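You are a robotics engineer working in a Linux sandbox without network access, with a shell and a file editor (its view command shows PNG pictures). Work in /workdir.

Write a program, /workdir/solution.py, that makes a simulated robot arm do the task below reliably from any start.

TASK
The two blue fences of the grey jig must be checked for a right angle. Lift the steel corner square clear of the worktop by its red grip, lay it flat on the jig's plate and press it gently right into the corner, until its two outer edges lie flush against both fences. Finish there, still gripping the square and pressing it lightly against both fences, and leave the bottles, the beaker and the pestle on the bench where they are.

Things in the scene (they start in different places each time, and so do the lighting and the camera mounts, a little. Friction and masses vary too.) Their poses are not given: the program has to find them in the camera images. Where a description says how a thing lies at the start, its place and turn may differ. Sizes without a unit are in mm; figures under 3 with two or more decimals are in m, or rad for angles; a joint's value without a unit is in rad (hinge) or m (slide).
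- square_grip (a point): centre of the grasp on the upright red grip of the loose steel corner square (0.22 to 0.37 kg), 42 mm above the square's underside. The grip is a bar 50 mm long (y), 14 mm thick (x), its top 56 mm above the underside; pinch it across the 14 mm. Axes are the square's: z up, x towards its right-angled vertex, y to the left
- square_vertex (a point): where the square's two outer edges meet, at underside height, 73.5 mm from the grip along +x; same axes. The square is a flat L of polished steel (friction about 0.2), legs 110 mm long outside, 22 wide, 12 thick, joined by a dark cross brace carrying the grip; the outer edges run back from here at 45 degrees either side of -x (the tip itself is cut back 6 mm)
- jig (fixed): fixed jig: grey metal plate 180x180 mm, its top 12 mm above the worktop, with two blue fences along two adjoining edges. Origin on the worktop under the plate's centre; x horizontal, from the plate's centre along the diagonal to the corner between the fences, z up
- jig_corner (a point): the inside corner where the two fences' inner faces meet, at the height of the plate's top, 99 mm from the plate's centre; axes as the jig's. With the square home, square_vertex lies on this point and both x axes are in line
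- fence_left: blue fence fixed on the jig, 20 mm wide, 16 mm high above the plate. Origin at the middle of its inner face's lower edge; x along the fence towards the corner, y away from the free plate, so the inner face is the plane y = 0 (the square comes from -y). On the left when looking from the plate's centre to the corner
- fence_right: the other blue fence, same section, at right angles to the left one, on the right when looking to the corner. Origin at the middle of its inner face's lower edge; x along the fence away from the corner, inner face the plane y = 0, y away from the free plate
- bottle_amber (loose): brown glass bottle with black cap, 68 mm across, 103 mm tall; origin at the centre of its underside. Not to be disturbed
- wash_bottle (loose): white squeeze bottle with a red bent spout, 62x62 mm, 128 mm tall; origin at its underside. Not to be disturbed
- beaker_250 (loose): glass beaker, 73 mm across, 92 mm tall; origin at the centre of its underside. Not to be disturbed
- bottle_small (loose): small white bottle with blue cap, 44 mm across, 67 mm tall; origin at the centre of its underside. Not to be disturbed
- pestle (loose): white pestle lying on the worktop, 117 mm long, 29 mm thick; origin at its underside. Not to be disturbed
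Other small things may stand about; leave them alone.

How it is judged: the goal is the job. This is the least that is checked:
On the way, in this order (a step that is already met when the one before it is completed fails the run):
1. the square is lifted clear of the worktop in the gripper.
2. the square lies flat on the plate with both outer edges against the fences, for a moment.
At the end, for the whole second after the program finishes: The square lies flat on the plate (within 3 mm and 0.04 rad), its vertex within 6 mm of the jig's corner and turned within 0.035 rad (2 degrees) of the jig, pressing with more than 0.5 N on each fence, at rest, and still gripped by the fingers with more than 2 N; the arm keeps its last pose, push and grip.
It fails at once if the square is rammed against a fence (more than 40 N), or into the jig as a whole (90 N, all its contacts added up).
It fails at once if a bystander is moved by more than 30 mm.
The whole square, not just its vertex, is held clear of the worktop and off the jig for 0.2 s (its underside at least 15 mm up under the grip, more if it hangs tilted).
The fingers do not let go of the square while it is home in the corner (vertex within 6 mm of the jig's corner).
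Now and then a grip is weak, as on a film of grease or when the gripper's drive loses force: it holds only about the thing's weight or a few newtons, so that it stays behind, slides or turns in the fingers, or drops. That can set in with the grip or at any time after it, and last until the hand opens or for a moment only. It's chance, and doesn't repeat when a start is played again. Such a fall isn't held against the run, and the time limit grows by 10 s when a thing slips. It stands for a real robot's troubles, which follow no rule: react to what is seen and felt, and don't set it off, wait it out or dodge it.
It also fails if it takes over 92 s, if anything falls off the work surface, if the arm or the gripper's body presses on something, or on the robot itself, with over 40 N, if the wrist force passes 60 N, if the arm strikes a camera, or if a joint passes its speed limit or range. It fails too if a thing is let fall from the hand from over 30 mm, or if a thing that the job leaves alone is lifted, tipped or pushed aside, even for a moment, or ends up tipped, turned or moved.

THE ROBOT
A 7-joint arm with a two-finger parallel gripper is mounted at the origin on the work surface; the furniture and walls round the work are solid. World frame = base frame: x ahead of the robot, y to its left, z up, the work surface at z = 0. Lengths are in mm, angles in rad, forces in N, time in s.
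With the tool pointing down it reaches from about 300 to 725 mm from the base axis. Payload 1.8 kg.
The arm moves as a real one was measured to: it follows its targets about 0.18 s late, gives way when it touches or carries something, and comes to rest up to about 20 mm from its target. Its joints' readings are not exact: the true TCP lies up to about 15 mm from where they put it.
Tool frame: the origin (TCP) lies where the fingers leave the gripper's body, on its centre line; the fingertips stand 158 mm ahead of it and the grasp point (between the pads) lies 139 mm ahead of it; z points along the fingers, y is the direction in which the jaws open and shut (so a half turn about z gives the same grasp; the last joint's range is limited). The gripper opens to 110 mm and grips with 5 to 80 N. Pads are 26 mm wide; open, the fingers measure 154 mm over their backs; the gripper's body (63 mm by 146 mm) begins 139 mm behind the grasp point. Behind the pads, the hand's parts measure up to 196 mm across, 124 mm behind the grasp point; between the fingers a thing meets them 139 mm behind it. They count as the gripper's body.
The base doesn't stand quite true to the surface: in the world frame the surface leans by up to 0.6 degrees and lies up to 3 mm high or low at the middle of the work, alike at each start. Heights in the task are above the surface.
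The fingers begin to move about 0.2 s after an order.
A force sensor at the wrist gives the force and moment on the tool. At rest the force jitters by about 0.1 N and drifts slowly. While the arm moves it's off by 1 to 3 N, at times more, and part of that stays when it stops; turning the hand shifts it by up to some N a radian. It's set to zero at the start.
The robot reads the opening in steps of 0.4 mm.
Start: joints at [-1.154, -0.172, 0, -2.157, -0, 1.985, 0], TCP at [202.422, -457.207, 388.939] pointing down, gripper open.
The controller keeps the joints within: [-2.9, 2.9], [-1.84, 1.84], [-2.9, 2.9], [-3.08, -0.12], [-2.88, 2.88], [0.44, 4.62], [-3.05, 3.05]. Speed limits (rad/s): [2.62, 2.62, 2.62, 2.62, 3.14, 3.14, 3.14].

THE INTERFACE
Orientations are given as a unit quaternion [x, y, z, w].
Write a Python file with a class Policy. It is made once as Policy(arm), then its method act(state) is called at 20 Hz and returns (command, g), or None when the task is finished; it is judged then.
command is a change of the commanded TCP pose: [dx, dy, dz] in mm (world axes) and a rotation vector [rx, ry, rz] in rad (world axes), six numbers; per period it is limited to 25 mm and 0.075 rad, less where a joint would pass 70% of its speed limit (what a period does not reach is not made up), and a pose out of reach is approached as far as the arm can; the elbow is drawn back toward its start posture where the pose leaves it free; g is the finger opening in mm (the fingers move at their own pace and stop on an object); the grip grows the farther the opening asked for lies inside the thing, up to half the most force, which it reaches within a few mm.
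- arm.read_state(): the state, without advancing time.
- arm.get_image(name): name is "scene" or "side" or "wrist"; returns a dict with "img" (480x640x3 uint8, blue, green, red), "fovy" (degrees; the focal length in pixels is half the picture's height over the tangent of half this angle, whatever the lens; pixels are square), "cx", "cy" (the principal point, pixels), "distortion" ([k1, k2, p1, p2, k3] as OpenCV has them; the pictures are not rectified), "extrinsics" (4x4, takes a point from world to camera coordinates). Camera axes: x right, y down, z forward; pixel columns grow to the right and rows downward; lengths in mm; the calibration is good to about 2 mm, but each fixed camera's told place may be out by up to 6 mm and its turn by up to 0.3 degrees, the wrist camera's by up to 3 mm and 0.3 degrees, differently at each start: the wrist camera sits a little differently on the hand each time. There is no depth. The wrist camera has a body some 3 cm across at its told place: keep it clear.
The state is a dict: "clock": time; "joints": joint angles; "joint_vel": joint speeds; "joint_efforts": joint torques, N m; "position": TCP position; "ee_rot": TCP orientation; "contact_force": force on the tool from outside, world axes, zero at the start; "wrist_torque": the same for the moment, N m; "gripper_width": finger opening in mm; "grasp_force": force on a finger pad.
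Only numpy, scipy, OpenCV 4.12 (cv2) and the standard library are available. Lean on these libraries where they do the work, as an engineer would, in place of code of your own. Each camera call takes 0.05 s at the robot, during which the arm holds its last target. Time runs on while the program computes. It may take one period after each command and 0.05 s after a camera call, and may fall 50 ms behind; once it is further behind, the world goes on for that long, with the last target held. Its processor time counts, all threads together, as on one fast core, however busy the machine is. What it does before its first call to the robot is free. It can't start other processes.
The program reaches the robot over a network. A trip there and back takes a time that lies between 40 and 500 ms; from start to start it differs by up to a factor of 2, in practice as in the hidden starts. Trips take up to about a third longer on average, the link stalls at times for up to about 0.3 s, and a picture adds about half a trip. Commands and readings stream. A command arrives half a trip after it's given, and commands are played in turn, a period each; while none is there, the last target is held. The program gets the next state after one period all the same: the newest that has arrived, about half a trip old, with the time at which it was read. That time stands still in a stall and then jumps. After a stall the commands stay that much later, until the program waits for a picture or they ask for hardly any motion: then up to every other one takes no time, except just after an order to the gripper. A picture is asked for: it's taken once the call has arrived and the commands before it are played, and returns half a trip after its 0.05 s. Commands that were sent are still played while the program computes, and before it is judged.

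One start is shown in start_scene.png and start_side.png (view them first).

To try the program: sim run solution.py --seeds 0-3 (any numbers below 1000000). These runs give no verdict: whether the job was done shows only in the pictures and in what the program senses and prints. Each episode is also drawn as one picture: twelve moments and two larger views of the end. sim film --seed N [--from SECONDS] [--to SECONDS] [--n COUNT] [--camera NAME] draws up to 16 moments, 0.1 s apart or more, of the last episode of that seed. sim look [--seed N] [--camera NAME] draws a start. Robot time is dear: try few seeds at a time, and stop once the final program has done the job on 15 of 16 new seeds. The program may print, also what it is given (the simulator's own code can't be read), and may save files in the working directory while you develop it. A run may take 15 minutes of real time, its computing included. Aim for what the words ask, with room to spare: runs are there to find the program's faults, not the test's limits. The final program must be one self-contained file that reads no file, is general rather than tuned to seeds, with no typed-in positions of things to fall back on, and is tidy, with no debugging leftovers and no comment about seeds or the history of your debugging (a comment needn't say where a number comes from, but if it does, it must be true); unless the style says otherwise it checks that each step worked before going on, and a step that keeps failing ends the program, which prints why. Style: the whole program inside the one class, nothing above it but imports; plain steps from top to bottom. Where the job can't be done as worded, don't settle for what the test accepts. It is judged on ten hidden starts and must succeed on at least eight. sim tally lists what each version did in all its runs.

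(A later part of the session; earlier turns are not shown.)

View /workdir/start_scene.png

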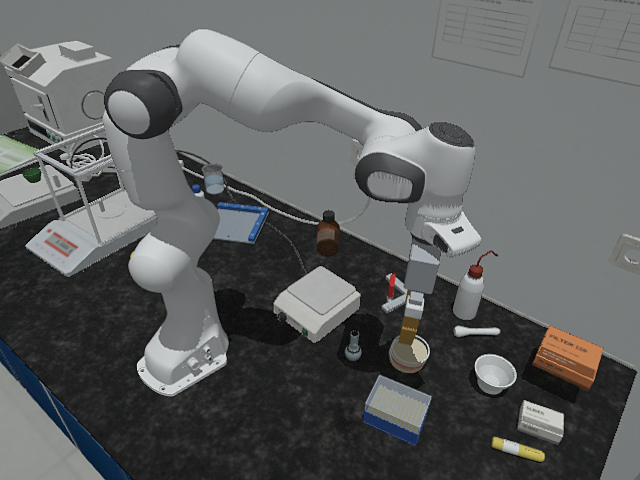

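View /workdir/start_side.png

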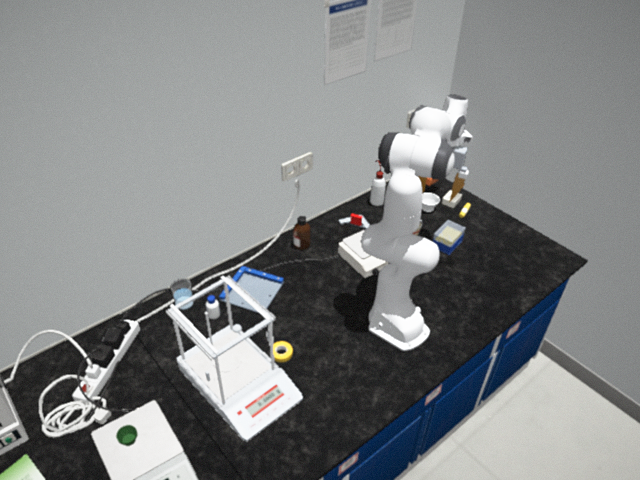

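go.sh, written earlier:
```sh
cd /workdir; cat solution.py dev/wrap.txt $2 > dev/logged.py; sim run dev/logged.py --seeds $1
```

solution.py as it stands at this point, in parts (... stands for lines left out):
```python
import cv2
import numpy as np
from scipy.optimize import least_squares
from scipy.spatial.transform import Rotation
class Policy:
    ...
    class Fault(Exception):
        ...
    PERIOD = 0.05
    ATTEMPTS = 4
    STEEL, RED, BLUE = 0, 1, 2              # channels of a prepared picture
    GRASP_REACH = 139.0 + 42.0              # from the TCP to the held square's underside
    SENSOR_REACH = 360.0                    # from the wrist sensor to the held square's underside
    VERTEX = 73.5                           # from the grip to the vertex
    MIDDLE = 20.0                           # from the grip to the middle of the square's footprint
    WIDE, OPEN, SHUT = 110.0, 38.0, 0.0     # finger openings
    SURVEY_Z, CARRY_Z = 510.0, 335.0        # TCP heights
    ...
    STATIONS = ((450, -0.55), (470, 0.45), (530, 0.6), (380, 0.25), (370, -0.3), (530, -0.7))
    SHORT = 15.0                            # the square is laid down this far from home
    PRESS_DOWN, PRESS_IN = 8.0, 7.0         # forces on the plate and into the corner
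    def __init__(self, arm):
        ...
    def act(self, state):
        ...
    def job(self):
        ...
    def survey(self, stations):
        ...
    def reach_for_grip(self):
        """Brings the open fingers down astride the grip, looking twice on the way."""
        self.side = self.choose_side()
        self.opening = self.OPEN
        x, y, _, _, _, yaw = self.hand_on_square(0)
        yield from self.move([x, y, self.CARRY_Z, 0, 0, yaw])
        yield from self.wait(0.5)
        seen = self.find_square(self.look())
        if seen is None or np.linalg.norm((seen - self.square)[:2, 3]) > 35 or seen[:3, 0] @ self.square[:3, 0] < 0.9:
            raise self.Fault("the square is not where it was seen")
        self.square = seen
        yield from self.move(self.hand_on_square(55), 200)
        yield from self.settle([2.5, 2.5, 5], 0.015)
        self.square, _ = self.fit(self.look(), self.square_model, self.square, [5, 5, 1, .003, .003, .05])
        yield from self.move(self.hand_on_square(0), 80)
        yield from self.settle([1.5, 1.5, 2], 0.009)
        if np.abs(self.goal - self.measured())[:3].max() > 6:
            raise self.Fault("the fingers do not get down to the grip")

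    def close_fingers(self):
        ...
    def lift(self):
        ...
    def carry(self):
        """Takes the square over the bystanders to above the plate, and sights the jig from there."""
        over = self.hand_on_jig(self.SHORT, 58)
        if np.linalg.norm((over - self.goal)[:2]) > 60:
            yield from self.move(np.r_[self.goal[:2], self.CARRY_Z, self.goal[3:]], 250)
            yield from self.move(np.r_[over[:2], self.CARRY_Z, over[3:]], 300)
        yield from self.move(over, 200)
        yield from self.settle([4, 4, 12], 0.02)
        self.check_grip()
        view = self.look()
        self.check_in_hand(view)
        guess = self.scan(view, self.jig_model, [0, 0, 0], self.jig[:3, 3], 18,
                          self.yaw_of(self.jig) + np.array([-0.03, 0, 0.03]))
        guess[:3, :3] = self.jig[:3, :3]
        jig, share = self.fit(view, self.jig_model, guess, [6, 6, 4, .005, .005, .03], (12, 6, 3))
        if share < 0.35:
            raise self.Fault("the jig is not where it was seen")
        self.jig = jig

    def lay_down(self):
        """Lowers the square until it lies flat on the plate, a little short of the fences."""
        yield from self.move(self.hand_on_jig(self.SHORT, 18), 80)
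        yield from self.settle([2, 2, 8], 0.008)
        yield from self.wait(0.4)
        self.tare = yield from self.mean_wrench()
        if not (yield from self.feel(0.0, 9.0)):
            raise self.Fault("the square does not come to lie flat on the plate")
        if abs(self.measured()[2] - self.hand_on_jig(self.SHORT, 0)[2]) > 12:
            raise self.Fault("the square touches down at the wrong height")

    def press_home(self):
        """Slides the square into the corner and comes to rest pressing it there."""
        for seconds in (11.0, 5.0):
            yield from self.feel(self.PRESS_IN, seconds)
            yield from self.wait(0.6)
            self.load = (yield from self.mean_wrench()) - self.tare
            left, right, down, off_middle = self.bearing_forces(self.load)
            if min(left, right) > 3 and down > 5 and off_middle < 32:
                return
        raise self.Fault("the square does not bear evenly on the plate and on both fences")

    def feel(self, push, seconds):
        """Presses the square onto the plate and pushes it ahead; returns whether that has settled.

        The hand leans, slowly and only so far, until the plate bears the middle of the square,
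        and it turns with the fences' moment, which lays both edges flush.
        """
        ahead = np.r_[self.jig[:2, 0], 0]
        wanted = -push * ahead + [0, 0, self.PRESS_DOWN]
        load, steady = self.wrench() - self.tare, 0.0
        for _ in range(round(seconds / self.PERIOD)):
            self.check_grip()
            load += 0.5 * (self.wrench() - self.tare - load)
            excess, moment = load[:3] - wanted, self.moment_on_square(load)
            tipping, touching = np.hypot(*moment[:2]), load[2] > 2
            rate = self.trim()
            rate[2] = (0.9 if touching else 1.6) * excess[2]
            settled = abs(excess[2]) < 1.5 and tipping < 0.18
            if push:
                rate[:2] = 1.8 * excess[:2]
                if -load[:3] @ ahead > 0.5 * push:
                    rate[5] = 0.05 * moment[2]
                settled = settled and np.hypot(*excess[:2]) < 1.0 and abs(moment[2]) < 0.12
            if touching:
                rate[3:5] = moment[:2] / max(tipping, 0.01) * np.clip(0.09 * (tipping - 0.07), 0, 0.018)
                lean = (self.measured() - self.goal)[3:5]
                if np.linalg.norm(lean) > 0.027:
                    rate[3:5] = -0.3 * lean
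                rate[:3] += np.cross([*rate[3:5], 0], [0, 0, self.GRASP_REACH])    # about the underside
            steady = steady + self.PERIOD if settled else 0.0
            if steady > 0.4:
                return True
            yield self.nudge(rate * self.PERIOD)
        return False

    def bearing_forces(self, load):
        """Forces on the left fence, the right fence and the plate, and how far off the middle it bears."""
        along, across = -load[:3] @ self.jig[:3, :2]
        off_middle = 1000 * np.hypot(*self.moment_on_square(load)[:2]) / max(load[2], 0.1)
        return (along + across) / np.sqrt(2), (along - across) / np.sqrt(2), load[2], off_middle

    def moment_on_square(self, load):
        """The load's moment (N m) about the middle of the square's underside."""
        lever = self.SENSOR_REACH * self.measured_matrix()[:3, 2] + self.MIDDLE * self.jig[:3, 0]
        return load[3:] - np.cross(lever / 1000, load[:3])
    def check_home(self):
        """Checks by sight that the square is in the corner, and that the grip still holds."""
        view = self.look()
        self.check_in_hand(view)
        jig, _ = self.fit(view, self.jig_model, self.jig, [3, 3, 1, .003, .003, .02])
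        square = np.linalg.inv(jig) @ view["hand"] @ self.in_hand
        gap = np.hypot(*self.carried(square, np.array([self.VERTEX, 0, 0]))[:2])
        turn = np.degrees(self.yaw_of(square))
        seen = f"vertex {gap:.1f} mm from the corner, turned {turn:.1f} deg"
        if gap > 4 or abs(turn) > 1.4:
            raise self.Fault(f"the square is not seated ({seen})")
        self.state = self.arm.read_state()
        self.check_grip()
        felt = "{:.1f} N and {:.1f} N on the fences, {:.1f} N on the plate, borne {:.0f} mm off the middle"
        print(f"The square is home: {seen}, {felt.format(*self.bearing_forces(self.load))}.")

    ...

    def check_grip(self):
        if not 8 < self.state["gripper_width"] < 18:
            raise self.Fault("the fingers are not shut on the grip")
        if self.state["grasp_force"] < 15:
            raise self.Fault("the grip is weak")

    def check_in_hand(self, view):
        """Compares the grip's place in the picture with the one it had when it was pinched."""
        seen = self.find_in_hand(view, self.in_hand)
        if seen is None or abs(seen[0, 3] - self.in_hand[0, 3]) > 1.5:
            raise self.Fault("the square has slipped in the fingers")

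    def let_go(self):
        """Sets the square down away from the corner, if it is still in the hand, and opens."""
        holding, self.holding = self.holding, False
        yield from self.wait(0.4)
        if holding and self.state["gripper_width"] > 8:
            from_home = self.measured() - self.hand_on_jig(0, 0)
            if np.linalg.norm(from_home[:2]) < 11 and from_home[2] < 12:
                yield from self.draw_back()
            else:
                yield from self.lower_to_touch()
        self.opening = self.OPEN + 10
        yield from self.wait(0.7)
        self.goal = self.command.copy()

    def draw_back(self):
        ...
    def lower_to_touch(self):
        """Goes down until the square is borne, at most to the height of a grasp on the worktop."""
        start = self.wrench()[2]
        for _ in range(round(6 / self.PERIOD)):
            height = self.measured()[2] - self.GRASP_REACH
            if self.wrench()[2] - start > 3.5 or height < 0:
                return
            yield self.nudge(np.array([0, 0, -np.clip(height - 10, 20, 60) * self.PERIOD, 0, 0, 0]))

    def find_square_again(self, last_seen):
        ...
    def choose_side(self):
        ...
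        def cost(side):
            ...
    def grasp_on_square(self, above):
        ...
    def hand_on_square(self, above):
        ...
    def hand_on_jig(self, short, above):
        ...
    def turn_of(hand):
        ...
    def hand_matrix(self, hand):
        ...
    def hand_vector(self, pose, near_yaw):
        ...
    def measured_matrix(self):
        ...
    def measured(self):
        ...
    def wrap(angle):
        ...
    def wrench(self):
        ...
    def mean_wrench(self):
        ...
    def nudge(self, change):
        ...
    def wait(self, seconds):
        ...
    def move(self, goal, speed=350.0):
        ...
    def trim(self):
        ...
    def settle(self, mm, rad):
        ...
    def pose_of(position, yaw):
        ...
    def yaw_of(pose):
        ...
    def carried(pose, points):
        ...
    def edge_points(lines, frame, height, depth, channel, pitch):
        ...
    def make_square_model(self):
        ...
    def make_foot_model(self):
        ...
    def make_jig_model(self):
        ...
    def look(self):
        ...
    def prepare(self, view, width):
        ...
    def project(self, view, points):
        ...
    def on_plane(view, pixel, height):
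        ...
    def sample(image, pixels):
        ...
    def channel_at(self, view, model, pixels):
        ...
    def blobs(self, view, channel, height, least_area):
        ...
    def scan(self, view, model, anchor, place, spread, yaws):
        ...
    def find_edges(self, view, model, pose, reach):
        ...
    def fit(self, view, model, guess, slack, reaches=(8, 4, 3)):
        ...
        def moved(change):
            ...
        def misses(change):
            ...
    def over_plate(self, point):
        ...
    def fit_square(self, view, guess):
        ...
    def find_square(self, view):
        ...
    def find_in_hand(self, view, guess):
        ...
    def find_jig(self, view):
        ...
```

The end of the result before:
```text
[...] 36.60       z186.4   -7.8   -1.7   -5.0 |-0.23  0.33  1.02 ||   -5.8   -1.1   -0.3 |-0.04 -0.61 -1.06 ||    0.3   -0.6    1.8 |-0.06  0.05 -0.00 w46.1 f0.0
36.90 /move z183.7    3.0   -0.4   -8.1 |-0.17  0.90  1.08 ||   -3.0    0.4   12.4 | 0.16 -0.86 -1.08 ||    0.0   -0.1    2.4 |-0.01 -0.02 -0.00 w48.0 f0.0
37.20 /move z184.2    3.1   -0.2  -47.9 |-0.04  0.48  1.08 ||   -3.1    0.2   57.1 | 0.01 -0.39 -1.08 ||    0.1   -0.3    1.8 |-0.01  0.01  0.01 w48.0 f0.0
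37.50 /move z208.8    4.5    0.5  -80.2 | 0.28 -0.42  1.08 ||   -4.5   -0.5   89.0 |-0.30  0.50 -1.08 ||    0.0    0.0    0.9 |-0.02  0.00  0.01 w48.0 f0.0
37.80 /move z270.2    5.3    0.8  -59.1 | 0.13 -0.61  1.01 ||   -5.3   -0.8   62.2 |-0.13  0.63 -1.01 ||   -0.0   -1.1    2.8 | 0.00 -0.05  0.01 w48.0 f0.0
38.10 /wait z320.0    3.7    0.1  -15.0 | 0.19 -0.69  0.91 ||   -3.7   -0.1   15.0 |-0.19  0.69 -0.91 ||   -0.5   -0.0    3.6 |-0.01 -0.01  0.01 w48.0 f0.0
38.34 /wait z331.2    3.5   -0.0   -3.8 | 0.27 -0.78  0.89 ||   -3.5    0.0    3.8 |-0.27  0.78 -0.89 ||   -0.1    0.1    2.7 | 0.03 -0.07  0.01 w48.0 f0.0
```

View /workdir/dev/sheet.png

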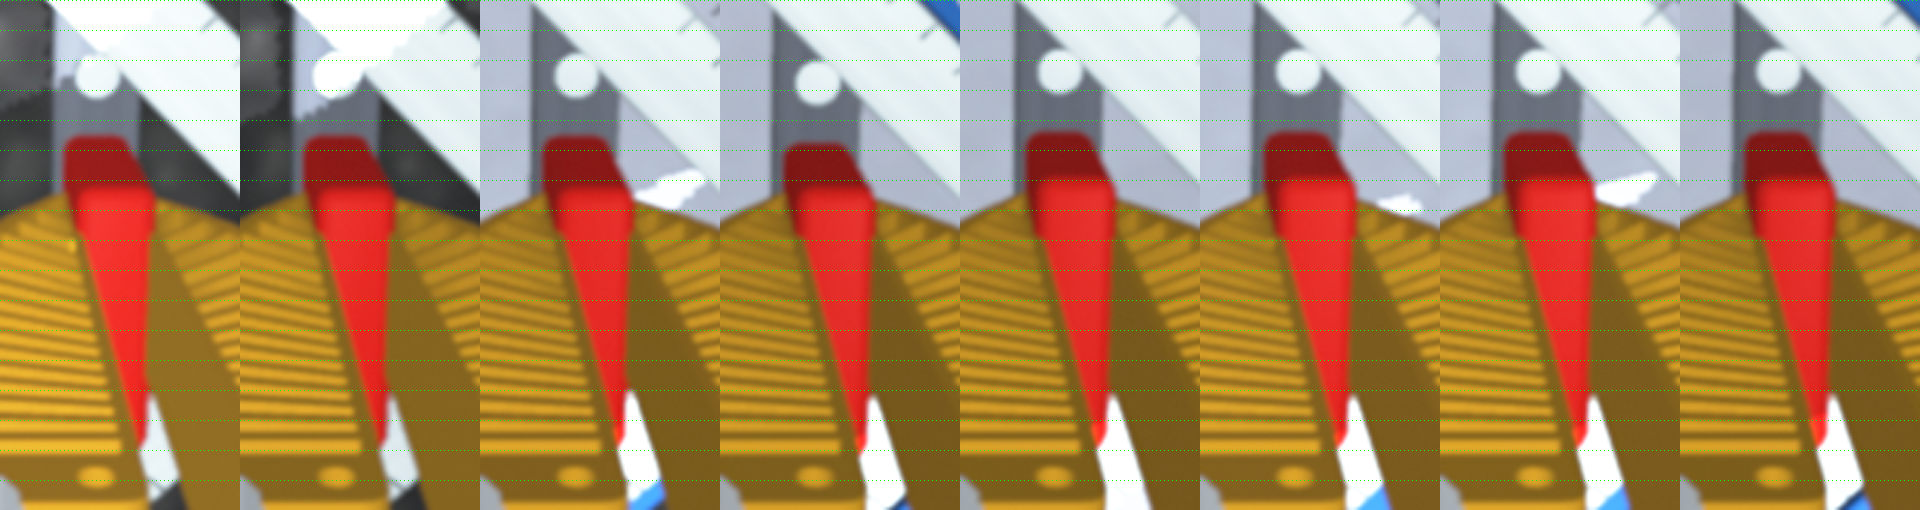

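```bash
cd /workdir; cat > dev/edit.py <<'E'
s=open('/workdir/solution.py').read()
def rep(a,b):
    global s
    assert s.count(a)==1,a
    s=s.replace(a,b)
def between(a,b,new):
    global s
    i=s.index(a); j=s.index(b,i); s=s[:i]+new+s[j:]
between("    def press_home","    def bearing_forces",'''    def press_home(self):
        """Slides the square into the corner and comes to rest pressing it there."""
        for seconds in (11.0, 5.0):
            yield from self.feel(self.PRESS_IN, seconds)
            yield from self.wait(0.6)
            before = self.measured()
            self.load = (yield from self.mean_wrench()) - self.tare
            at_rest = np.linalg.norm((self.measured() - before)[:3]) < 0.3
            left, right, down, off_middle = self.bearing_forces(self.load)
            if at_rest and min(left, right) > 3 and down > 5 and off_middle < 32:
                return
        raise self.Fault("the square does not rest evenly on the plate and against both fences")

    def feel(self, push, seconds):
        """Presses the square onto the plate and pushes it ahead; returns whether that has settled.

        The hand leans, slowly and only so far, until the plate bears the middle of the square,
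        and it turns with the fences' moment, which lays both edges flush.
        """
        ahead = np.r_[self.jig[:2, 0], 0]
        wanted = -push * ahead + [0, 0, self.PRESS_DOWN]
        load, steady = self.wrench() - self.tare, 0.0
        for _ in range(round(seconds / self.PERIOD)):
            self.check_grip()
            load += 0.5 * (self.wrench() - self.tare - load)
            excess, moment = load[:3] - wanted, self.moment_on_square(load)
            tipping, lean = np.hypot(*moment[:2]), (self.measured() - self.goal)[3:5]
            rate = self.trim()
            if load[2] > 2 or push:
                self.check_sinking()
                rate[3:5] = moment[:2] / max(tipping, 0.01) * np.clip(0.09 * (tipping - 0.07), 0, 0.018)
                if np.linalg.norm(lean) > 0.027:
                    rate[3:5] = -0.3 * lean
                about_underside = np.cross([*rate[3:5], 0], [0, 0, self.GRASP_REACH])
                rate[:3] = [1.8, 1.8, 0.9] * excess + about_underside
            else:
                self.touch_height = self.measured()[2]
                rate[2] = -13.0
            if push and -load[:3] @ ahead > 0.5 * push:
                rate[5] = 0.05 * moment[2]
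            settled = abs(excess[2]) < 1.5 and tipping < 0.18
            if push:
                settled = settled and np.hypot(*excess[:2]) < 1.0 and abs(moment[2]) < 0.12
            steady = steady + self.PERIOD if settled else 0.0
            if steady > 0.4:
                return True
            yield self.nudge(rate * self.PERIOD)
        return False

''')
rep("""        self.tare = yield from self.mean_wrench()
""","""        self.tare = yield from self.mean_wrench()
        self.touch_height = self.measured()[2]
""")
rep("""        self.check_in_hand(view)
        jig, _ = self.fit(view, self.jig_model, self.jig, [3, 3, 1, .003, .003, .02])
        square = np.linalg.inv(jig) @ view["hand"] @ self.in_hand
""","""        in_hand = self.check_in_hand(view, 3.5)
        jig, _ = self.fit(view, self.jig_model, self.jig, [3, 3, 1, .003, .003, .02])
        square = np.linalg.inv(jig) @ view["hand"] @ in_hand
""")
between("    def check_in_hand","    def let_go",'''    def check_in_hand(self, view, allowance=1.5):
        """Compares the grip's place in the picture with the one it had when it was pinched."""
        seen = self.find_in_hand(view, self.in_hand)
        if seen is None or abs(seen[0, 3] - self.in_hand[0, 3]) > allowance:
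            raise self.Fault("the square has slipped in the fingers")
        return seen

    def check_sinking(self):
        if self.touch_height - self.measured()[2] > 8:
            raise self.Fault("the fingers slide down the grip")

''')
rep("""self.CARRY_Z, self.goal[3:]], 250)
""","""self.CARRY_Z, self.goal[3:]], 250)
            self.check_grip()
""")
rep("""        for _ in range(round(6 / self.PERIOD)):
            height""","""        for _ in range(round(8 / self.PERIOD)):
            height""")
rep("start > 3.5 or","start > 5 or")
rep("""        self.square, _ = self.fit(self.look(), self.square_model, self.square, [5, 5, 1, .003, .003, .05])
""","""        self.square, share = self.fit(self.look(), self.square_model, self.square, [5, 5, 1, .003, .003, .05])
        if share < 0.2:
            raise self.Fault("the grip is not to be seen between the fingers")
""")
open('/workdir/solution.py','w').write(s)
E
python3 dev/edit.py; bash dev/go.sh 14-19
```

```text
seed 14: ran (39.55 s, 0.13 s of it while the program computed)
  peaks (forces smoothed over 0.04 s; joint_speed as a share of its limit): {'wrist_N': 9.4, 'joint_speed': 0.49}
  printed:
      load [-6.14 -0.14  8.83] [-0.03  1.88  0.03] lean err [ 0.76 -0.33  0.14] dz 3.6760107603469407
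    The square is home: vertex 1.0 mm from the corner, turned 0.0 deg, 4.5 N and 4.2 N on the fences, 8.8 N on the plate, borne 15 mm off the middle.
    /workdir/dev/logs/1799218552136.pkl
seed 15: ran (42.45 s, 0.18 s of it while the program computed)
  peaks (forces smoothed over 0.04 s; joint_speed as a share of its limit): {'wrist_N': 9.59, 'joint_speed': 0.23}
  printed:
      load [-6.81  0.21  8.81] [0.1  2.28 0.05] lean err [-0.74 -0.84 -0.09] dz 3.9129745735694996
    The square is home: vertex 0.7 mm from the corner, turned -0.2 deg, 4.7 N and 4.9 N on the fences, 8.8 N on the plate, borne 11 mm off the middle.
    /workdir/dev/logs/1799218559216.pkl
seed 16: ran (49.38 s, 0.28 s of it while the program computed)
  peaks (forces smoothed over 0.04 s; joint_speed as a share of its limit): {'wrist_N': 12.56, 'joint_speed': 0.21}
  printed:
    Attempt 1 failed at 14.2 s: the grip is weak.
      load [-6.96  0.6   8.99] [ 0.04  2.27 -0.1 ] lean err [-1.01 -0.7   0.42] dz 3.5979459337859794
    The square is home: vertex 0.8 mm from the corner, turned 0.3 deg, 4.5 N and 5.3 N on the fences, 9.0 N on the plate, borne 10 mm off the middle.
    /workdir/dev/logs/1799218561476.pkl
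seed 17: ran (36.12 s, 0.28 s of it while the program computed)
  peaks (forces smoothed over 0.04 s; joint_speed as a share of its limit): {'wrist_N': 9.61, 'joint_speed': 0.35}
  printed:
      load [-6.51  0.2   8.73] [0.14 2.07 0.04] lean err [ 1.21 -0.85  0.01] dz 2.2854702930877977
    The square is home: vertex 0.2 mm from the corner, turned -0.1 deg, 4.5 N and 4.7 N on the fences, 8.7 N on the plate, borne 5 mm off the middle.
    /workdir/dev/logs/1799218553578.pkl
seed 18: ran (34.4 s, 0.12 s of it while the program computed)
  peaks (forces smoothed over 0.04 s; joint_speed as a share of its limit): {'wrist_N': 8.55, 'joint_speed': 0.37}
  printed:
      load [-6.17  0.02  9.3 ] [0.06 1.82 0.06] lean err [ 0.42 -0.32  0.31] dz 4.57746520381113
    The square is home: vertex 1.0 mm from the corner, turned 0.2 deg, 4.3 N and 4.3 N on the fences, 9.3 N on the plate, borne 18 mm off the middle.
    /workdir/dev/logs/1799218573034.pkl
seed 19: ran (39.44 s, 0.13 s of it while the program computed)
  peaks (forces smoothed over 0.04 s; joint_speed as a share of its limit): {'wrist_N': 10.41, 'joint_speed': 0.42}
  printed:
      load [-6.92 -0.36  7.71] [ 0.    2.23 -0.01] lean err [ 0.48 -0.66  0.57] dz 5.155652603619586
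    The square is home: vertex 1.3 mm from the corner, turned 0.4 deg, 5.1 N and 4.6 N on the fences, 7.7 N on the plate, borne 11 mm off the middle.
    /workdir/dev/logs/1799218577067.pkl
seed 14 drawn, picture: /workdir/pics/film_32_14.png
seed 15 drawn, picture: /workdir/pics/film_32_15.png
seed 16 drawn, picture: /workdir/pics/film_32_16.png
seed 17 drawn, picture: /workdir/pics/film_32_17.png
seed 18 drawn, picture: /workdir/pics/film_32_18.png
seed 19 drawn, picture: /workdir/pics/film_32_19.png
6 run
```

View /workdir/pics/film_32_16.png

```bash
cd /workdir; cat solution.py; awk 'length>115' solution.py
```

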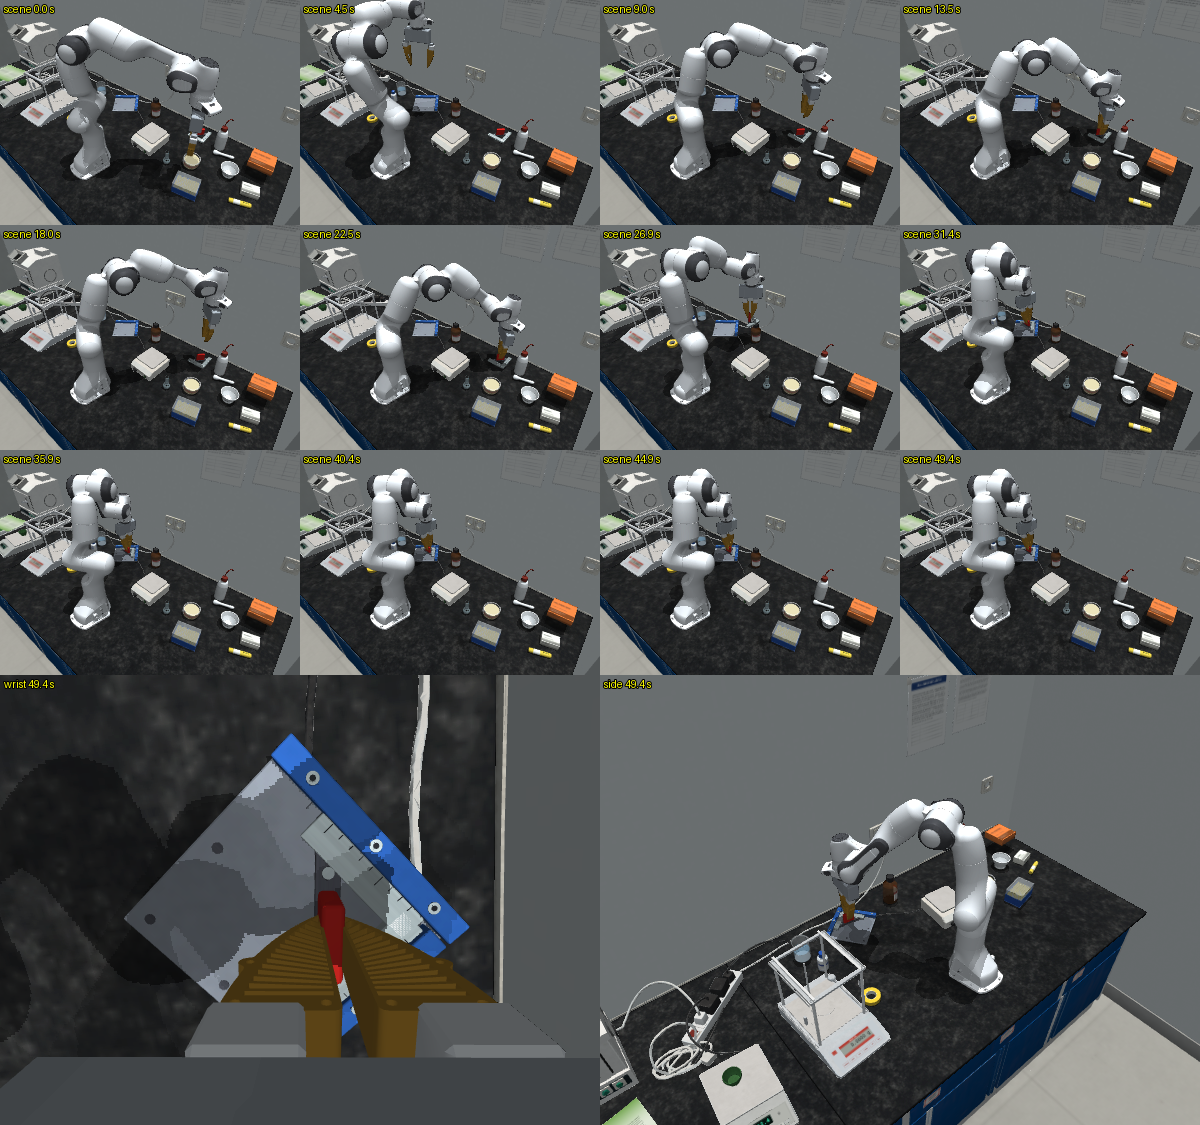

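```text
import cv2
import numpy as np
from scipy.optimize import least_squares
from scipy.spatial.transform import Rotation


class Policy:
    """Picks up the steel square and presses it into the corner of the jig.

    Units are mm, rad, N and s. Things have 4x4 poses. The hand's pose is the vector
    [x, y, z, lean about world x, lean about world y, yaw]. The steps are generators
    that yield one command per period and raise Fault when their check fails.
    """

    class Fault(Exception):
        """A step did not work."""

    PERIOD = 0.05
    ATTEMPTS = 4
    STEEL, RED, BLUE = 0, 1, 2              # channels of a prepared picture
    GRASP_REACH = 139.0 + 42.0              # from the TCP to the held square's underside
    SENSOR_REACH = 360.0                    # from the wrist sensor to the held square's underside
    VERTEX = 73.5                           # from the grip to the vertex
    MIDDLE = 20.0                           # from the grip to the middle of the square's footprint
    WIDE, OPEN, SHUT = 110.0, 38.0, 0.0     # finger openings
    SURVEY_Z, CARRY_Z = 510.0, 335.0        # TCP heights
    # Radius and bearing of the places from which the bench is surveyed.
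    STATIONS = ((450, -0.55), (470, 0.45), (530, 0.6), (380, 0.25), (370, -0.3), (530, -0.7))
    SHORT = 15.0                            # the square is laid down this far from home
    PRESS_DOWN, PRESS_IN = 8.0, 7.0         # forces on the plate and into the corner

    def __init__(self, arm):
        self.arm = arm
        self.square_model = self.make_square_model()
        self.foot_model = self.make_foot_model()
        self.jig_model = self.make_jig_model()
        self.opening = self.WIDE
        self.holding = False
        self.square = self.jig = None
        self.jig_share = 0.55
        self.steps = self.job()

    def act(self, state):
        self.state = state
        try:
            return next(self.steps), self.opening
        except StopIteration:
            return None
        except self.Fault as fault:
            print(f"Stopped: {fault}.")
            return None

    # ------------------------------------------------------------------ the job

    def job(self):
        self.command = self.hand_vector(self.measured_matrix(), 0.0)
        self.goal = self.command.copy()
        self.mount = np.linalg.inv(self.arm.get_image("wrist")["extrinsics"] @ self.measured_matrix())
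        yield from self.survey(self.STATIONS)
        for attempt in range(1, self.ATTEMPTS + 1):
            try:
                yield from self.reach_for_grip()
                yield from self.close_fingers()
                yield from self.lift()
                yield from self.carry()
                yield from self.lay_down()
                yield from self.press_home()
                self.check_home()
                return
            except self.Fault as fault:
                print(f"Attempt {attempt} failed at {self.state['clock']:.1f} s: {fault}.")
            if attempt < self.ATTEMPTS:
                last_seen = self.state["position"]
                yield from self.let_go()
                yield from self.find_square_again(last_seen)
        raise self.Fault(f"the square is not home after {self.ATTEMPTS} attempts")

    def survey(self, stations):
        """Swings the wrist camera over the bench until it has seen the square and the jig."""
        self.opening = self.WIDE
        for radius, bearing in stations:
            x, y = radius * np.cos(bearing), radius * np.sin(bearing)
            yield from self.move([x, y, self.SURVEY_Z, 0, 0, bearing])
            yield from self.wait(0.5)
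            view = self.look()
            if self.square is None:
                self.square = self.find_square(view)
            if self.jig_share < 0.8:
                self.jig, self.jig_share = max((self.jig, self.jig_share), self.find_jig(view),
                                               key=lambda fit: fit[1])
            if self.square is not None and self.jig_share >= 0.8:
                return
        if self.jig is None:
            raise self.Fault("the jig is not to be seen")
        if self.square is None:
            raise self.Fault("the square is not to be seen lying grip upwards")

    def reach_for_grip(self):
        """Brings the open fingers down astride the grip, looking twice on the way."""
        self.side = self.choose_side()
        self.opening = self.OPEN
        x, y, _, _, _, yaw = self.hand_on_square(0)
        yield from self.move([x, y, self.CARRY_Z, 0, 0, yaw])
        yield from self.wait(0.5)
        seen = self.find_square(self.look())
        if seen is None or np.linalg.norm((seen - self.square)[:2, 3]) > 35 or seen[:3, 0] @ self.square[:3, 0] < 0.9:
            raise self.Fault("the square is not where it was seen")
        self.square = seen
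        yield from self.move(self.hand_on_square(55), 200)
        yield from self.settle([2.5, 2.5, 5], 0.015)
        self.square, share = self.fit(self.look(), self.square_model, self.square, [5, 5, 1, .003, .003, .05])
        if share < 0.2:
            raise self.Fault("the grip is not to be seen between the fingers")
        yield from self.move(self.hand_on_square(0), 80)
        yield from self.settle([1.5, 1.5, 2], 0.009)
        if np.abs(self.goal - self.measured())[:3].max() > 6:
            raise self.Fault("the fingers do not get down to the grip")

    def close_fingers(self):
        """Pinches the grip and notes how the square sits in the hand."""
        self.opening = self.SHUT
        for _ in range(round(2.0 / self.PERIOD)):
            yield from self.wait(self.PERIOD)
            if self.state["grasp_force"] > 30:
                break
        yield from self.wait(0.25)
        self.check_grip()
        view = self.look()
        # The pads centre and align the square; its depth and its turn about the jaws' axis remain.
        before = np.linalg.inv(view["hand"]) @ self.square
        guess = np.linalg.inv(self.grasp_on_square(0))
        guess[:3, :3] = Rotation.from_euler("y", -before[0, 2]).as_matrix() @ guess[:3, :3]
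        guess[[0, 2], 3] = before[[0, 2], 3]
        self.in_hand = self.find_in_hand(view, guess)
        if self.in_hand is None or np.hypot(*self.in_hand[:2, 3]) > 10:
            raise self.Fault("the grip is not centred between the pads")
        self.holding = True

    def lift(self):
        """Lifts the square clear and checks that it has come along."""
        yield from self.move(self.goal + [0, 0, 48, 0, 0, 0], 80)
        yield from self.wait(0.5)
        self.check_grip()
        self.check_in_hand(self.look())

    def carry(self):
        """Takes the square over the bystanders to above the plate, and sights the jig from there."""
        over = self.hand_on_jig(self.SHORT, 58)
        if np.linalg.norm((over - self.goal)[:2]) > 60:
            yield from self.move(np.r_[self.goal[:2], self.CARRY_Z, self.goal[3:]], 250)
            self.check_grip()
            yield from self.move(np.r_[over[:2], self.CARRY_Z, over[3:]], 300)
        yield from self.move(over, 200)
        yield from self.settle([4, 4, 12], 0.02)
        self.check_grip()
        view = self.look()
        self.check_in_hand(view)
        guess = self.scan(view, self.jig_model, [0, 0, 0], self.jig[:3, 3], 18,
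                          self.yaw_of(self.jig) + np.array([-0.03, 0, 0.03]))
        guess[:3, :3] = self.jig[:3, :3]
        jig, share = self.fit(view, self.jig_model, guess, [6, 6, 4, .005, .005, .03], (12, 6, 3))
        if share < 0.35:
            raise self.Fault("the jig is not where it was seen")
        self.jig = jig

    def lay_down(self):
        """Lowers the square until it lies flat on the plate, a little short of the fences."""
        yield from self.move(self.hand_on_jig(self.SHORT, 18), 80)
        yield from self.settle([2, 2, 8], 0.008)
        yield from self.wait(0.4)
        self.tare = yield from self.mean_wrench()
        self.touch_height = self.measured()[2]
        if not (yield from self.feel(0.0, 9.0)):
            raise self.Fault("the square does not come to lie flat on the plate")
        if abs(self.measured()[2] - self.hand_on_jig(self.SHORT, 0)[2]) > 12:
            raise self.Fault("the square touches down at the wrong height")

    def press_home(self):
        """Slides the square into the corner and comes to rest pressing it there."""
        for seconds in (11.0, 5.0):
            yield from self.feel(self.PRESS_IN, seconds)
            yield from self.wait(0.6)
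            before = self.measured()
            self.load = (yield from self.mean_wrench()) - self.tare
            at_rest = np.linalg.norm((self.measured() - before)[:3]) < 0.3
            left, right, down, off_middle = self.bearing_forces(self.load)
            if at_rest and min(left, right) > 3 and down > 5 and off_middle < 32:
                return
        raise self.Fault("the square does not rest evenly on the plate and against both fences")

    def feel(self, push, seconds):
        """Presses the square onto the plate and pushes it ahead; returns whether that has settled.

        The hand leans, slowly and only so far, until the plate bears the middle of the square,
        and it turns with the fences' moment, which lays both edges flush.
        """
        ahead = np.r_[self.jig[:2, 0], 0]
        wanted = -push * ahead + [0, 0, self.PRESS_DOWN]
        load, steady = self.wrench() - self.tare, 0.0
        for _ in range(round(seconds / self.PERIOD)):
            self.check_grip()
            load += 0.5 * (self.wrench() - self.tare - load)
            excess, moment = load[:3] - wanted, self.moment_on_square(load)
            tipping, lean = np.hypot(*moment[:2]), (self.measured() - self.goal)[3:5]
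            rate = self.trim()
            if load[2] > 2 or push:
                self.check_sinking()
                rate[3:5] = moment[:2] / max(tipping, 0.01) * np.clip(0.09 * (tipping - 0.07), 0, 0.018)
                if np.linalg.norm(lean) > 0.027:
                    rate[3:5] = -0.3 * lean
                about_underside = np.cross([*rate[3:5], 0], [0, 0, self.GRASP_REACH])
                rate[:3] = [1.8, 1.8, 0.9] * excess + about_underside
            else:
                self.touch_height = self.measured()[2]
                rate[2] = -13.0
            if push and -load[:3] @ ahead > 0.5 * push:
                rate[5] = 0.05 * moment[2]
            settled = abs(excess[2]) < 1.5 and tipping < 0.18
            if push:
                settled = settled and np.hypot(*excess[:2]) < 1.0 and abs(moment[2]) < 0.12
            steady = steady + self.PERIOD if settled else 0.0
            if steady > 0.4:
                return True
            yield self.nudge(rate * self.PERIOD)
        return False

    def bearing_forces(self, load):
        """Forces on the left fence, the right fence and the plate, and how far off the middle it bears."""
        along, across = -load[:3] @ self.jig[:3, :2]
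        off_middle = 1000 * np.hypot(*self.moment_on_square(load)[:2]) / max(load[2], 0.1)
        return (along + across) / np.sqrt(2), (along - across) / np.sqrt(2), load[2], off_middle

    def moment_on_square(self, load):
        """The load's moment (N m) about the middle of the square's underside."""
        lever = self.SENSOR_REACH * self.measured_matrix()[:3, 2] + self.MIDDLE * self.jig[:3, 0]
        return load[3:] - np.cross(lever / 1000, load[:3])

    def check_home(self):
        """Checks by sight that the square is in the corner, and that the grip still holds."""
        view = self.look()
        in_hand = self.check_in_hand(view, 3.5)
        jig, _ = self.fit(view, self.jig_model, self.jig, [3, 3, 1, .003, .003, .02])
        square = np.linalg.inv(jig) @ view["hand"] @ in_hand
        gap = np.hypot(*self.carried(square, np.array([self.VERTEX, 0, 0]))[:2])
        turn = np.degrees(self.yaw_of(square))
        seen = f"vertex {gap:.1f} mm from the corner, turned {turn:.1f} deg"
        if gap > 4 or abs(turn) > 1.4:
            raise self.Fault(f"the square is not seated ({seen})")
        self.state = self.arm.read_state()
        self.check_grip()
        felt = "{:.1f} N and {:.1f} N on the fences, {:.1f} N on the plate, borne {:.0f} mm off the middle"
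        print(f"The square is home: {seen}, {felt.format(*self.bearing_forces(self.load))}.")

    # ------------------------------------------------------------------ checks and recovery

    def check_grip(self):
        if not 8 < self.state["gripper_width"] < 18:
            raise self.Fault("the fingers are not shut on the grip")
        if self.state["grasp_force"] < 15:
            raise self.Fault("the grip is weak")

    def check_in_hand(self, view, allowance=1.5):
        """Compares the grip's place in the picture with the one it had when it was pinched."""
        seen = self.find_in_hand(view, self.in_hand)
        if seen is None or abs(seen[0, 3] - self.in_hand[0, 3]) > allowance:
            raise self.Fault("the square has slipped in the fingers")
        return seen

    def check_sinking(self):
        if self.touch_height - self.measured()[2] > 8:
            raise self.Fault("the fingers slide down the grip")

    def let_go(self):
        """Sets the square down away from the corner, if it is still in the hand, and opens."""
        holding, self.holding = self.holding, False
        yield from self.wait(0.4)
        if holding and self.state["gripper_width"] > 8:
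            from_home = self.measured() - self.hand_on_jig(0, 0)
            if np.linalg.norm(from_home[:2]) < 11 and from_home[2] < 12:
                yield from self.draw_back()
            else:
                yield from self.lower_to_touch()
        self.opening = self.OPEN + 10
        yield from self.wait(0.7)
        self.goal = self.command.copy()

    def draw_back(self):
        """Slides the square back out of the corner."""
        self.goal = self.measured()
        self.goal[:2] = self.hand_on_jig(self.SHORT + 5, 0)[:2]
        yield from self.settle([3, 3, 5], 0.05)
        if np.linalg.norm((self.measured() - self.hand_on_jig(0, 0))[:2]) < 11:
            raise self.Fault("the square cannot be drawn back out of the corner")

    def lower_to_touch(self):
        """Goes down until the square is borne, at most to the height of a grasp on the worktop."""
        start = self.wrench()[2]
        for _ in range(round(8 / self.PERIOD)):
            height = self.measured()[2] - self.GRASP_REACH
            if self.wrench()[2] - start > 5 or height < 0:
                return
            yield self.nudge(np.array([0, 0, -np.clip(height - 10, 20, 60) * self.PERIOD, 0, 0, 0]))

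    def find_square_again(self, last_seen):
        """Rises and looks for the square below the hand, then where it was lost, then everywhere."""
        yield from self.move([*self.goal[:2], self.CARRY_Z, 0, 0, self.goal[5]], 200)
        yield from self.wait(0.5)
        self.square = self.find_square(self.look())
< truncated lines 309-378 >
...ench())
        return np.mean(readings, axis=0)

    def nudge(self, change):
        """Changes the commanded pose and returns the command that does so."""
        if self.holding and self.state["gripper_width"] < 6:
            raise self.Fault("the square has dropped out of the fingers")
        before, self.command = self.command, self.command + change
        turn = self.turn_of(self.command) * self.turn_of(before).inv()
        return np.r_[change[:3], turn.as_rotvec()]

    def wait(self, seconds):
        for _ in range(round(seconds / self.PERIOD)):
            yield self.nudge(np.zeros(6))

    def move(self, goal, speed=350.0):
        """Moves smoothly to the goal, keeping the offset that makes up for the arm's sag."""
        way, start = np.array(goal, float) - self.goal, self.wrench()
        seconds = 1.57 * max(np.linalg.norm(way[:3]) / speed, abs(way[5]) / 1.3, 0.3)
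        share = (1 - np.cos(np.linspace(0, np.pi, int(seconds / self.PERIOD) + 2))) / 2
        for part in np.diff(share):
            bump = self.wrench() - start
            if np.hypot(*bump[:2]) > 22 or (way[2] < 0 and bump[2] > 12):
                raise self.Fault("the hand has run into something")
            yield self.nudge(way * part)
            self.goal = self.goal + way * part

    def trim(self):
        """Rate of command that works off the arm's error."""
        return 1.8 * (self.goal - self.measured())

    def settle(self, mm, rad):
        """Trims the command until the measured pose is at the goal, for a few seconds at most."""
        yield from self.wait(0.45)
        for _ in range(round(2.5 / self.PERIOD)):
            error = np.abs(self.goal - self.measured())
            if np.all(error[:3] < mm) and np.all(error[3:] < rad):
                return
            yield self.nudge(self.trim() * self.PERIOD)

    # ------------------------------------------------------------------ seeing

    @staticmethod
    def pose_of(position, yaw):
        pose = np.eye(4)
        pose[:3, :3], pose[:3, 3] = Rotation.from_euler("z", yaw).as_matrix(), position
        return pose

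    @staticmethod
    def yaw_of(pose):
        return np.arctan2(pose[1, 0], pose[0, 0])

    @staticmethod
    def carried(pose, points):
        return points @ pose[:3, :3].T + pose[:3, 3]

    @staticmethod
    def edge_points(lines, frame, height, depth, channel, pitch):
        """Samples top edges (x0, y0, x1, y1), each with its face on the left.

        A row is: point, outward normal, height of the side below the edge, channel.
        """
        rows = []
        for line in np.array(lines, float):
            start, way = line[:2], line[2:] - line[:2]
            length = np.linalg.norm(way)
            normal = frame[:3, :3] @ [way[1] / length, -way[0] / length, 0]
            for along in np.linspace(2.5, length - 2.5, max(4, int(length / pitch))):
                point = frame @ np.r_[start + way * along / length, height, 1]
                rows.append(np.r_[point[:3], normal, depth, channel])
        return np.array(rows)

    def make_square_model(self):
        """Edges of the square; its origin is on the underside, below the grip."""
        legs = [(6, 0, 110, 0), (110, 0, 110, 22), (110, 22, 95, 22), (66, 22, 22, 22),
                (22, 22, 22, 66), (22, 95, 22, 110), (22, 110, 0, 110), (0, 110, 0, 6)]
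        grip = [(7, -25, 7, 25), (7, 25, -7, 25), (-7, 25, -7, -25), (-7, -25, 7, -25)]
        at_vertex = self.pose_of([self.VERTEX, 0, 0], 0.75 * np.pi)
        return np.vstack([self.edge_points(legs, at_vertex, 12, 12, self.STEEL, 4),
                          self.edge_points(grip, np.eye(4), 56, 44, self.RED, 3)])

    def make_foot_model(self):
        """Outline of the foot of the grip at its +y end, the part that shows beyond the pads."""
        foot = [(7, 16, 7, 25), (7, 25, -7, 25), (-7, 25, -7, 16)]
        return self.edge_points(foot, np.eye(4), 12, 0, self.RED, 1.5)

    def make_jig_model(self):
        """Edges of the jig; its origin is the corner, on top of the plate."""
        fences = [(-20, -20, 155, -20), (155, 0, 0, 0), (0, 0, 0, 155), (-20, 155, -20, -20)]
        plate = [(160, 10, 160, 160), (160, 160, 10, 160)]
        at_corner = self.pose_of([0, 0, 0], 0.75 * np.pi)
        return np.vstack([self.edge_points(fences, at_corner, 16, 16, self.BLUE, 6),
                          self.edge_points(plate, at_corner, 0, 12, self.STEEL, 6)])

    def look(self):
        return self.prepare(self.arm.get_image("wrist"), self.state["gripper_width"])

    def prepare(self, view, width):
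        """Adds the camera's geometry, the colour channels and a mask of the hand to a picture."""
        focal = view["img"].shape[0] / 2 / np.tan(np.radians(view["fovy"]) / 2)
        view["matrix"] = np.array([[focal, 0, view["cx"]], [0, focal, view["cy"]], [0, 0, 1]])
        view["camera"] = np.linalg.inv(view["extrinsics"])
        view["hand"] = view["camera"] @ np.linalg.inv(self.mount)
        blue, green, red = cv2.split(cv2.GaussianBlur(view["img"].astype(np.float32), (0, 0), 0.7))
        view["channels"] = np.dstack([cv2.min(green, red), cv2.max(red - 2 * green + blue, 0),
                                      cv2.max(blue - red, 0)])
        parts = [[(x, y, 0) for x in (0, 26) for y in (-100, 100)]]
        for side in (-1, 1):
            for sections in ([(160, 13, 4), (100, 16, 24), (85, 16, 36), (35, 16, 32)], [(38, 18, 50), (0, 18, 50)]):
                parts.append([(x, side * (width / 2 + y), z) for z, half, thick in sections
                              for x in (-half, half) for y in (-2, thick)])
        view["clear"] = np.ones(red.shape, np.float32)
        for part in parts:
            outline = self.project(view, self.carried(view["hand"], np.array(part, float)))
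            cv2.fillConvexPoly(view["clear"], cv2.convexHull(outline.astype(np.int32)), 0)
        return view

    def project(self, view, points):
        local = self.carried(view["extrinsics"], points)
        flat = local[..., :2] / local[..., 2:]
        k1, k2, _, _, k3 = view["distortion"]
        r2 = np.minimum((flat ** 2).sum(-1, keepdims=True), 2.0)
        flat = flat * (1 + r2 * (k1 + r2 * (k2 + r2 * k3)))
        return flat * view["matrix"][0, 0] + view["matrix"][:2, 2]

    @staticmethod
    def on_plane(view, pixel, height):
        flat = cv2.undistortPoints(np.array([[pixel]], float), view["matrix"], view["distortion"])
        ray, eye = view["camera"][:3, :3] @ np.r_[flat.ravel(), 1], view["camera"][:3, 3]
        return eye + ray * (height - eye[2]) / ray[2]

    @staticmethod
    def sample(image, pixels):
        return cv2.remap(image, pixels.astype(np.float32), None, cv2.INTER_LINEAR)

    def channel_at(self, view, model, pixels):
        """Each model point's own channel at its row of pixels."""
        return self.sample(view["channels"], pixels)[np.arange(len(model)), :, model[:, 7].astype(int)]

    def blobs(self, view, channel, height, least_area):
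        """Places of the three largest patches of a colour, taken to lie at the given height."""
        level = view["channels"][..., channel]
        mask = (level > 45) & (level > 0.3 * view["img"].max(2)) & (view["clear"] > 0)
        mask = cv2.morphologyEx(mask.astype(np.uint8), cv2.MORPH_CLOSE, np.ones((7, 7)))
        _, _, stats, centres = cv2.connectedComponentsWithStats(mask)
        order = 1 + np.argsort(-stats[1:, cv2.CC_STAT_AREA])[:3]
        return [self.on_plane(view, centres[i], height) for i in order
                if stats[i, cv2.CC_STAT_AREA] > least_area]

    def scan(self, view, model, anchor, place, spread, yaws):
        """Level pose, with the model's anchor near the place, that best matches the picture."""
        model = model[::3]
        steps = np.linspace(-spread, spread, 7)
        shifts = np.array([(x, y, 0) for x in steps for y in steps]) + place
        best = (-np.inf, None)
        for yaw in yaws:
            turn = self.pose_of([0, 0, 0], yaw)
            inside, outside = (
                self.channel_at(view, model, self.project(
                    view, self.carried(turn, model[:, :3] - anchor + off * model[:, 3:6])[:, None] + shifts))
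                for off in (-5, 6))
            score = np.clip((inside - outside) / (inside + outside + 30), -0.2, 0.4).mean(0)
            if score.max() > best[0]:
                best = (score.max(), self.pose_of(shifts[score.argmax()] - turn[:3, :3] @ anchor, yaw))
        return best[1]

    def find_edges(self, view, model, pose, reach):
        """Seeks each model point's edge along its normal in the picture.

        Returns, for those found: the point, the edge's pixel, its normal and a weight.
        """
        points, channel = model[:, :3].copy(), model[:, 7]
        feet = points - np.outer(model[:, 6], [0, 0, 1])
        pixels, foot_pixels, ahead, outside = (
            self.project(view, self.carried(pose, p))
            for p in (points, feet, points + np.cross([0, 0, 1], model[:, 3:6]), points + model[:, 3:6]))
        across = (ahead - pixels)[:, ::-1] * [1, -1] / np.linalg.norm(ahead - pixels, axis=1, keepdims=True)
        across *= np.sign(((outside - pixels) * across).sum(1))[:, None]
        side_shown = ((foot_pixels - pixels) * across).sum(1) > 1
        # Where a side of the grip shows, the red ends at the foot of that side.
        by_foot = side_shown & (channel == self.RED)
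        points[by_foot], pixels[by_foot] = feet[by_foot], foot_pixels[by_foot]

        offsets = np.arange(-reach - 1, reach + 1.01, 0.5)
        rays = pixels[:, None] + offsets[:, None] * across[:, None]
        profile = self.channel_at(view, model, rays)
        profile[by_foot] = np.minimum(profile[by_foot], 70)
        fall = (profile[:, :-2] - profile[:, 2:]) * (self.sample(view["clear"], rays[:, 1:-1]) > 0.99)
        peak, rows = 1 + fall[:, 1:-1].argmax(1), np.arange(len(model))
        before, top, after = (fall[rows, peak + k] for k in (-1, 0, 1))
        shift = offsets[peak + 1] + 0.25 * (after - before) / np.maximum(2 * top - before - after, 1e-3)
        found = (top > 4) & (top >= before) & (top >= after) & (before > 0) & (after > 0)
        found &= self.sample(view["clear"], pixels[:, None])[:, 0] > 0.99
        edges = pixels + np.where(found, shift, 0)[:, None] * across

        # On the jig, steel is easily mistaken for the plate: trust it only against the dark worktop.
        inner, outer = (self.sample(view["channels"], (edges + off * across)[:, None])[:, 0] for off in (-3, 6))
        on_dark = outer[:, self.STEEL] + outer[:, self.BLUE] < 0.6 * inner[:, self.STEEL]
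        weight = np.where(side_shown, 0.3, 1.0) * (on_dark | (channel != self.STEEL))
        return points[found], edges[found], across[found], weight[found]

    def fit(self, view, model, guess, slack, reaches=(8, 4, 3)):
        """Fits a pose to the edges, within about slack (3 shifts, 3 turns) of the guess.

        Returns the pose and the share of the model's points that lie on an edge.
        """
        def moved(change):
            step = np.eye(4)
            step[:3, :3] = Rotation.from_rotvec(change[3:] * slack[3:]).as_matrix()
            step[:3, 3] = change[:3] * slack[:3]
            return guess @ step

        def misses(change):
            return ((self.project(view, self.carried(moved(change), points)) - edges) * across).sum(1)

        change, slack = np.zeros(6), np.array(slack, float)
        for reach in reaches:
            points, edges, across, weight = self.find_edges(view, model, moved(change), reach)
            trust = weight
            for _ in range(3):
                change = least_squares(lambda c: np.r_[misses(c) * trust, c], change, max_nfev=4).x
                trust = weight / np.sqrt(1 + (4 * misses(change) / reach) ** 2)
        return moved(change), (np.abs(misses(change)) < 1.5).sum() / len(model)

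    def over_plate(self, point):
        """Whether the point is above the free part of the jig's plate."""
        if self.jig is None:
            return False
        x, y, _ = self.carried(np.linalg.inv(self.jig), point)
        return abs(x + 113) + abs(y) < 95

    def fit_square(self, view, guess):
        """Fits the square, taking it to lie level unless it is plainly tilted."""
        pose, share = self.fit(view, self.square_model, guess, [10, 10, 25, .1, .1, .2])
        on_plate = self.over_plate(pose[:3, 3])
        if pose[2, 2] < np.cos(0.13 if on_plate else 0.07):
            return pose, share
        level = self.pose_of(pose[:3, 3], self.yaw_of(pose))
        if not on_plate:
            return self.fit(view, self.square_model, level, [10, 10, 25, .008, .008, .2], (6, 3))
        level[2, 3] = self.jig[2, 3] + 2
        level[:3, :3] = self.jig[:3, :3] @ self.pose_of(0, self.yaw_of(pose) - self.yaw_of(self.jig))[:3, :3]
        grip = self.square_model[self.square_model[:, 7] == self.RED]
        return self.fit(view, grip, level, [10, 10, 1, 0, 0, .2], (12, 6, 3))

    def find_square(self, view):
        """The square's pose, on the worktop or on top of something, or None."""
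        best = (None, 0.55)
        for height in (0, 25, 55):
            for place in self.blobs(view, self.RED, height + 40, 120):
                # It only gets onto the plate facing the corner, and its legs hardly show there.
                yaws = (self.yaw_of(self.jig) + np.arange(-1.5, 1.5, 0.1) if self.over_plate(place)
                        else np.arange(-np.pi, np.pi, 0.1))
                guess = self.scan(view, self.square_model, [0, 0, 40], place, 9, yaws)
                best = max(best, self.fit_square(view, guess), key=lambda fit: fit[1])
            if best[1] > 0.7:
                break
        return best[0]

    def find_in_hand(self, view, guess):
        """The held square's pose in the hand, from the foot of its grip, or None."""
        model = self.foot_model.copy()
        if guess[0, 1] < 0:
            model[:, [0, 1, 3, 4]] *= -1    # the other end faces the camera
        unmasked = dict(view, clear=np.ones_like(view["clear"]))
        pose, share = self.fit(unmasked, model, view["hand"] @ guess, [8, 8, 0, 0, 0, 0], (8, 4))
        return np.linalg.inv(view["hand"]) @ pose if share > 0.6 else None

    def find_jig(self, view):
        """The best fit of the jig to a blue patch: its pose and share."""
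        fits = [(None, 0.0)]
        for place in self.blobs(view, self.BLUE, 28, 1000):
            guess = self.scan(view, self.jig_model, [-45, 0, 16], place, 15, np.arange(-np.pi, np.pi, 0.1))
            fits.append(self.fit(view, self.jig_model, guess, [10, 10, 10, .01, .01, .2]))
        return max(fits, key=lambda fit: fit[1])
        if seen is None or np.linalg.norm((seen - self.square)[:2, 3]) > 35 or seen[:3, 0] @ self.square[:3, 0] < 0.9:
            for sections in ([(160, 13, 4), (100, 16, 24), (85, 16, 36), (35, 16, 32)], [(38, 18, 50), (0, 18, 50)]):
```

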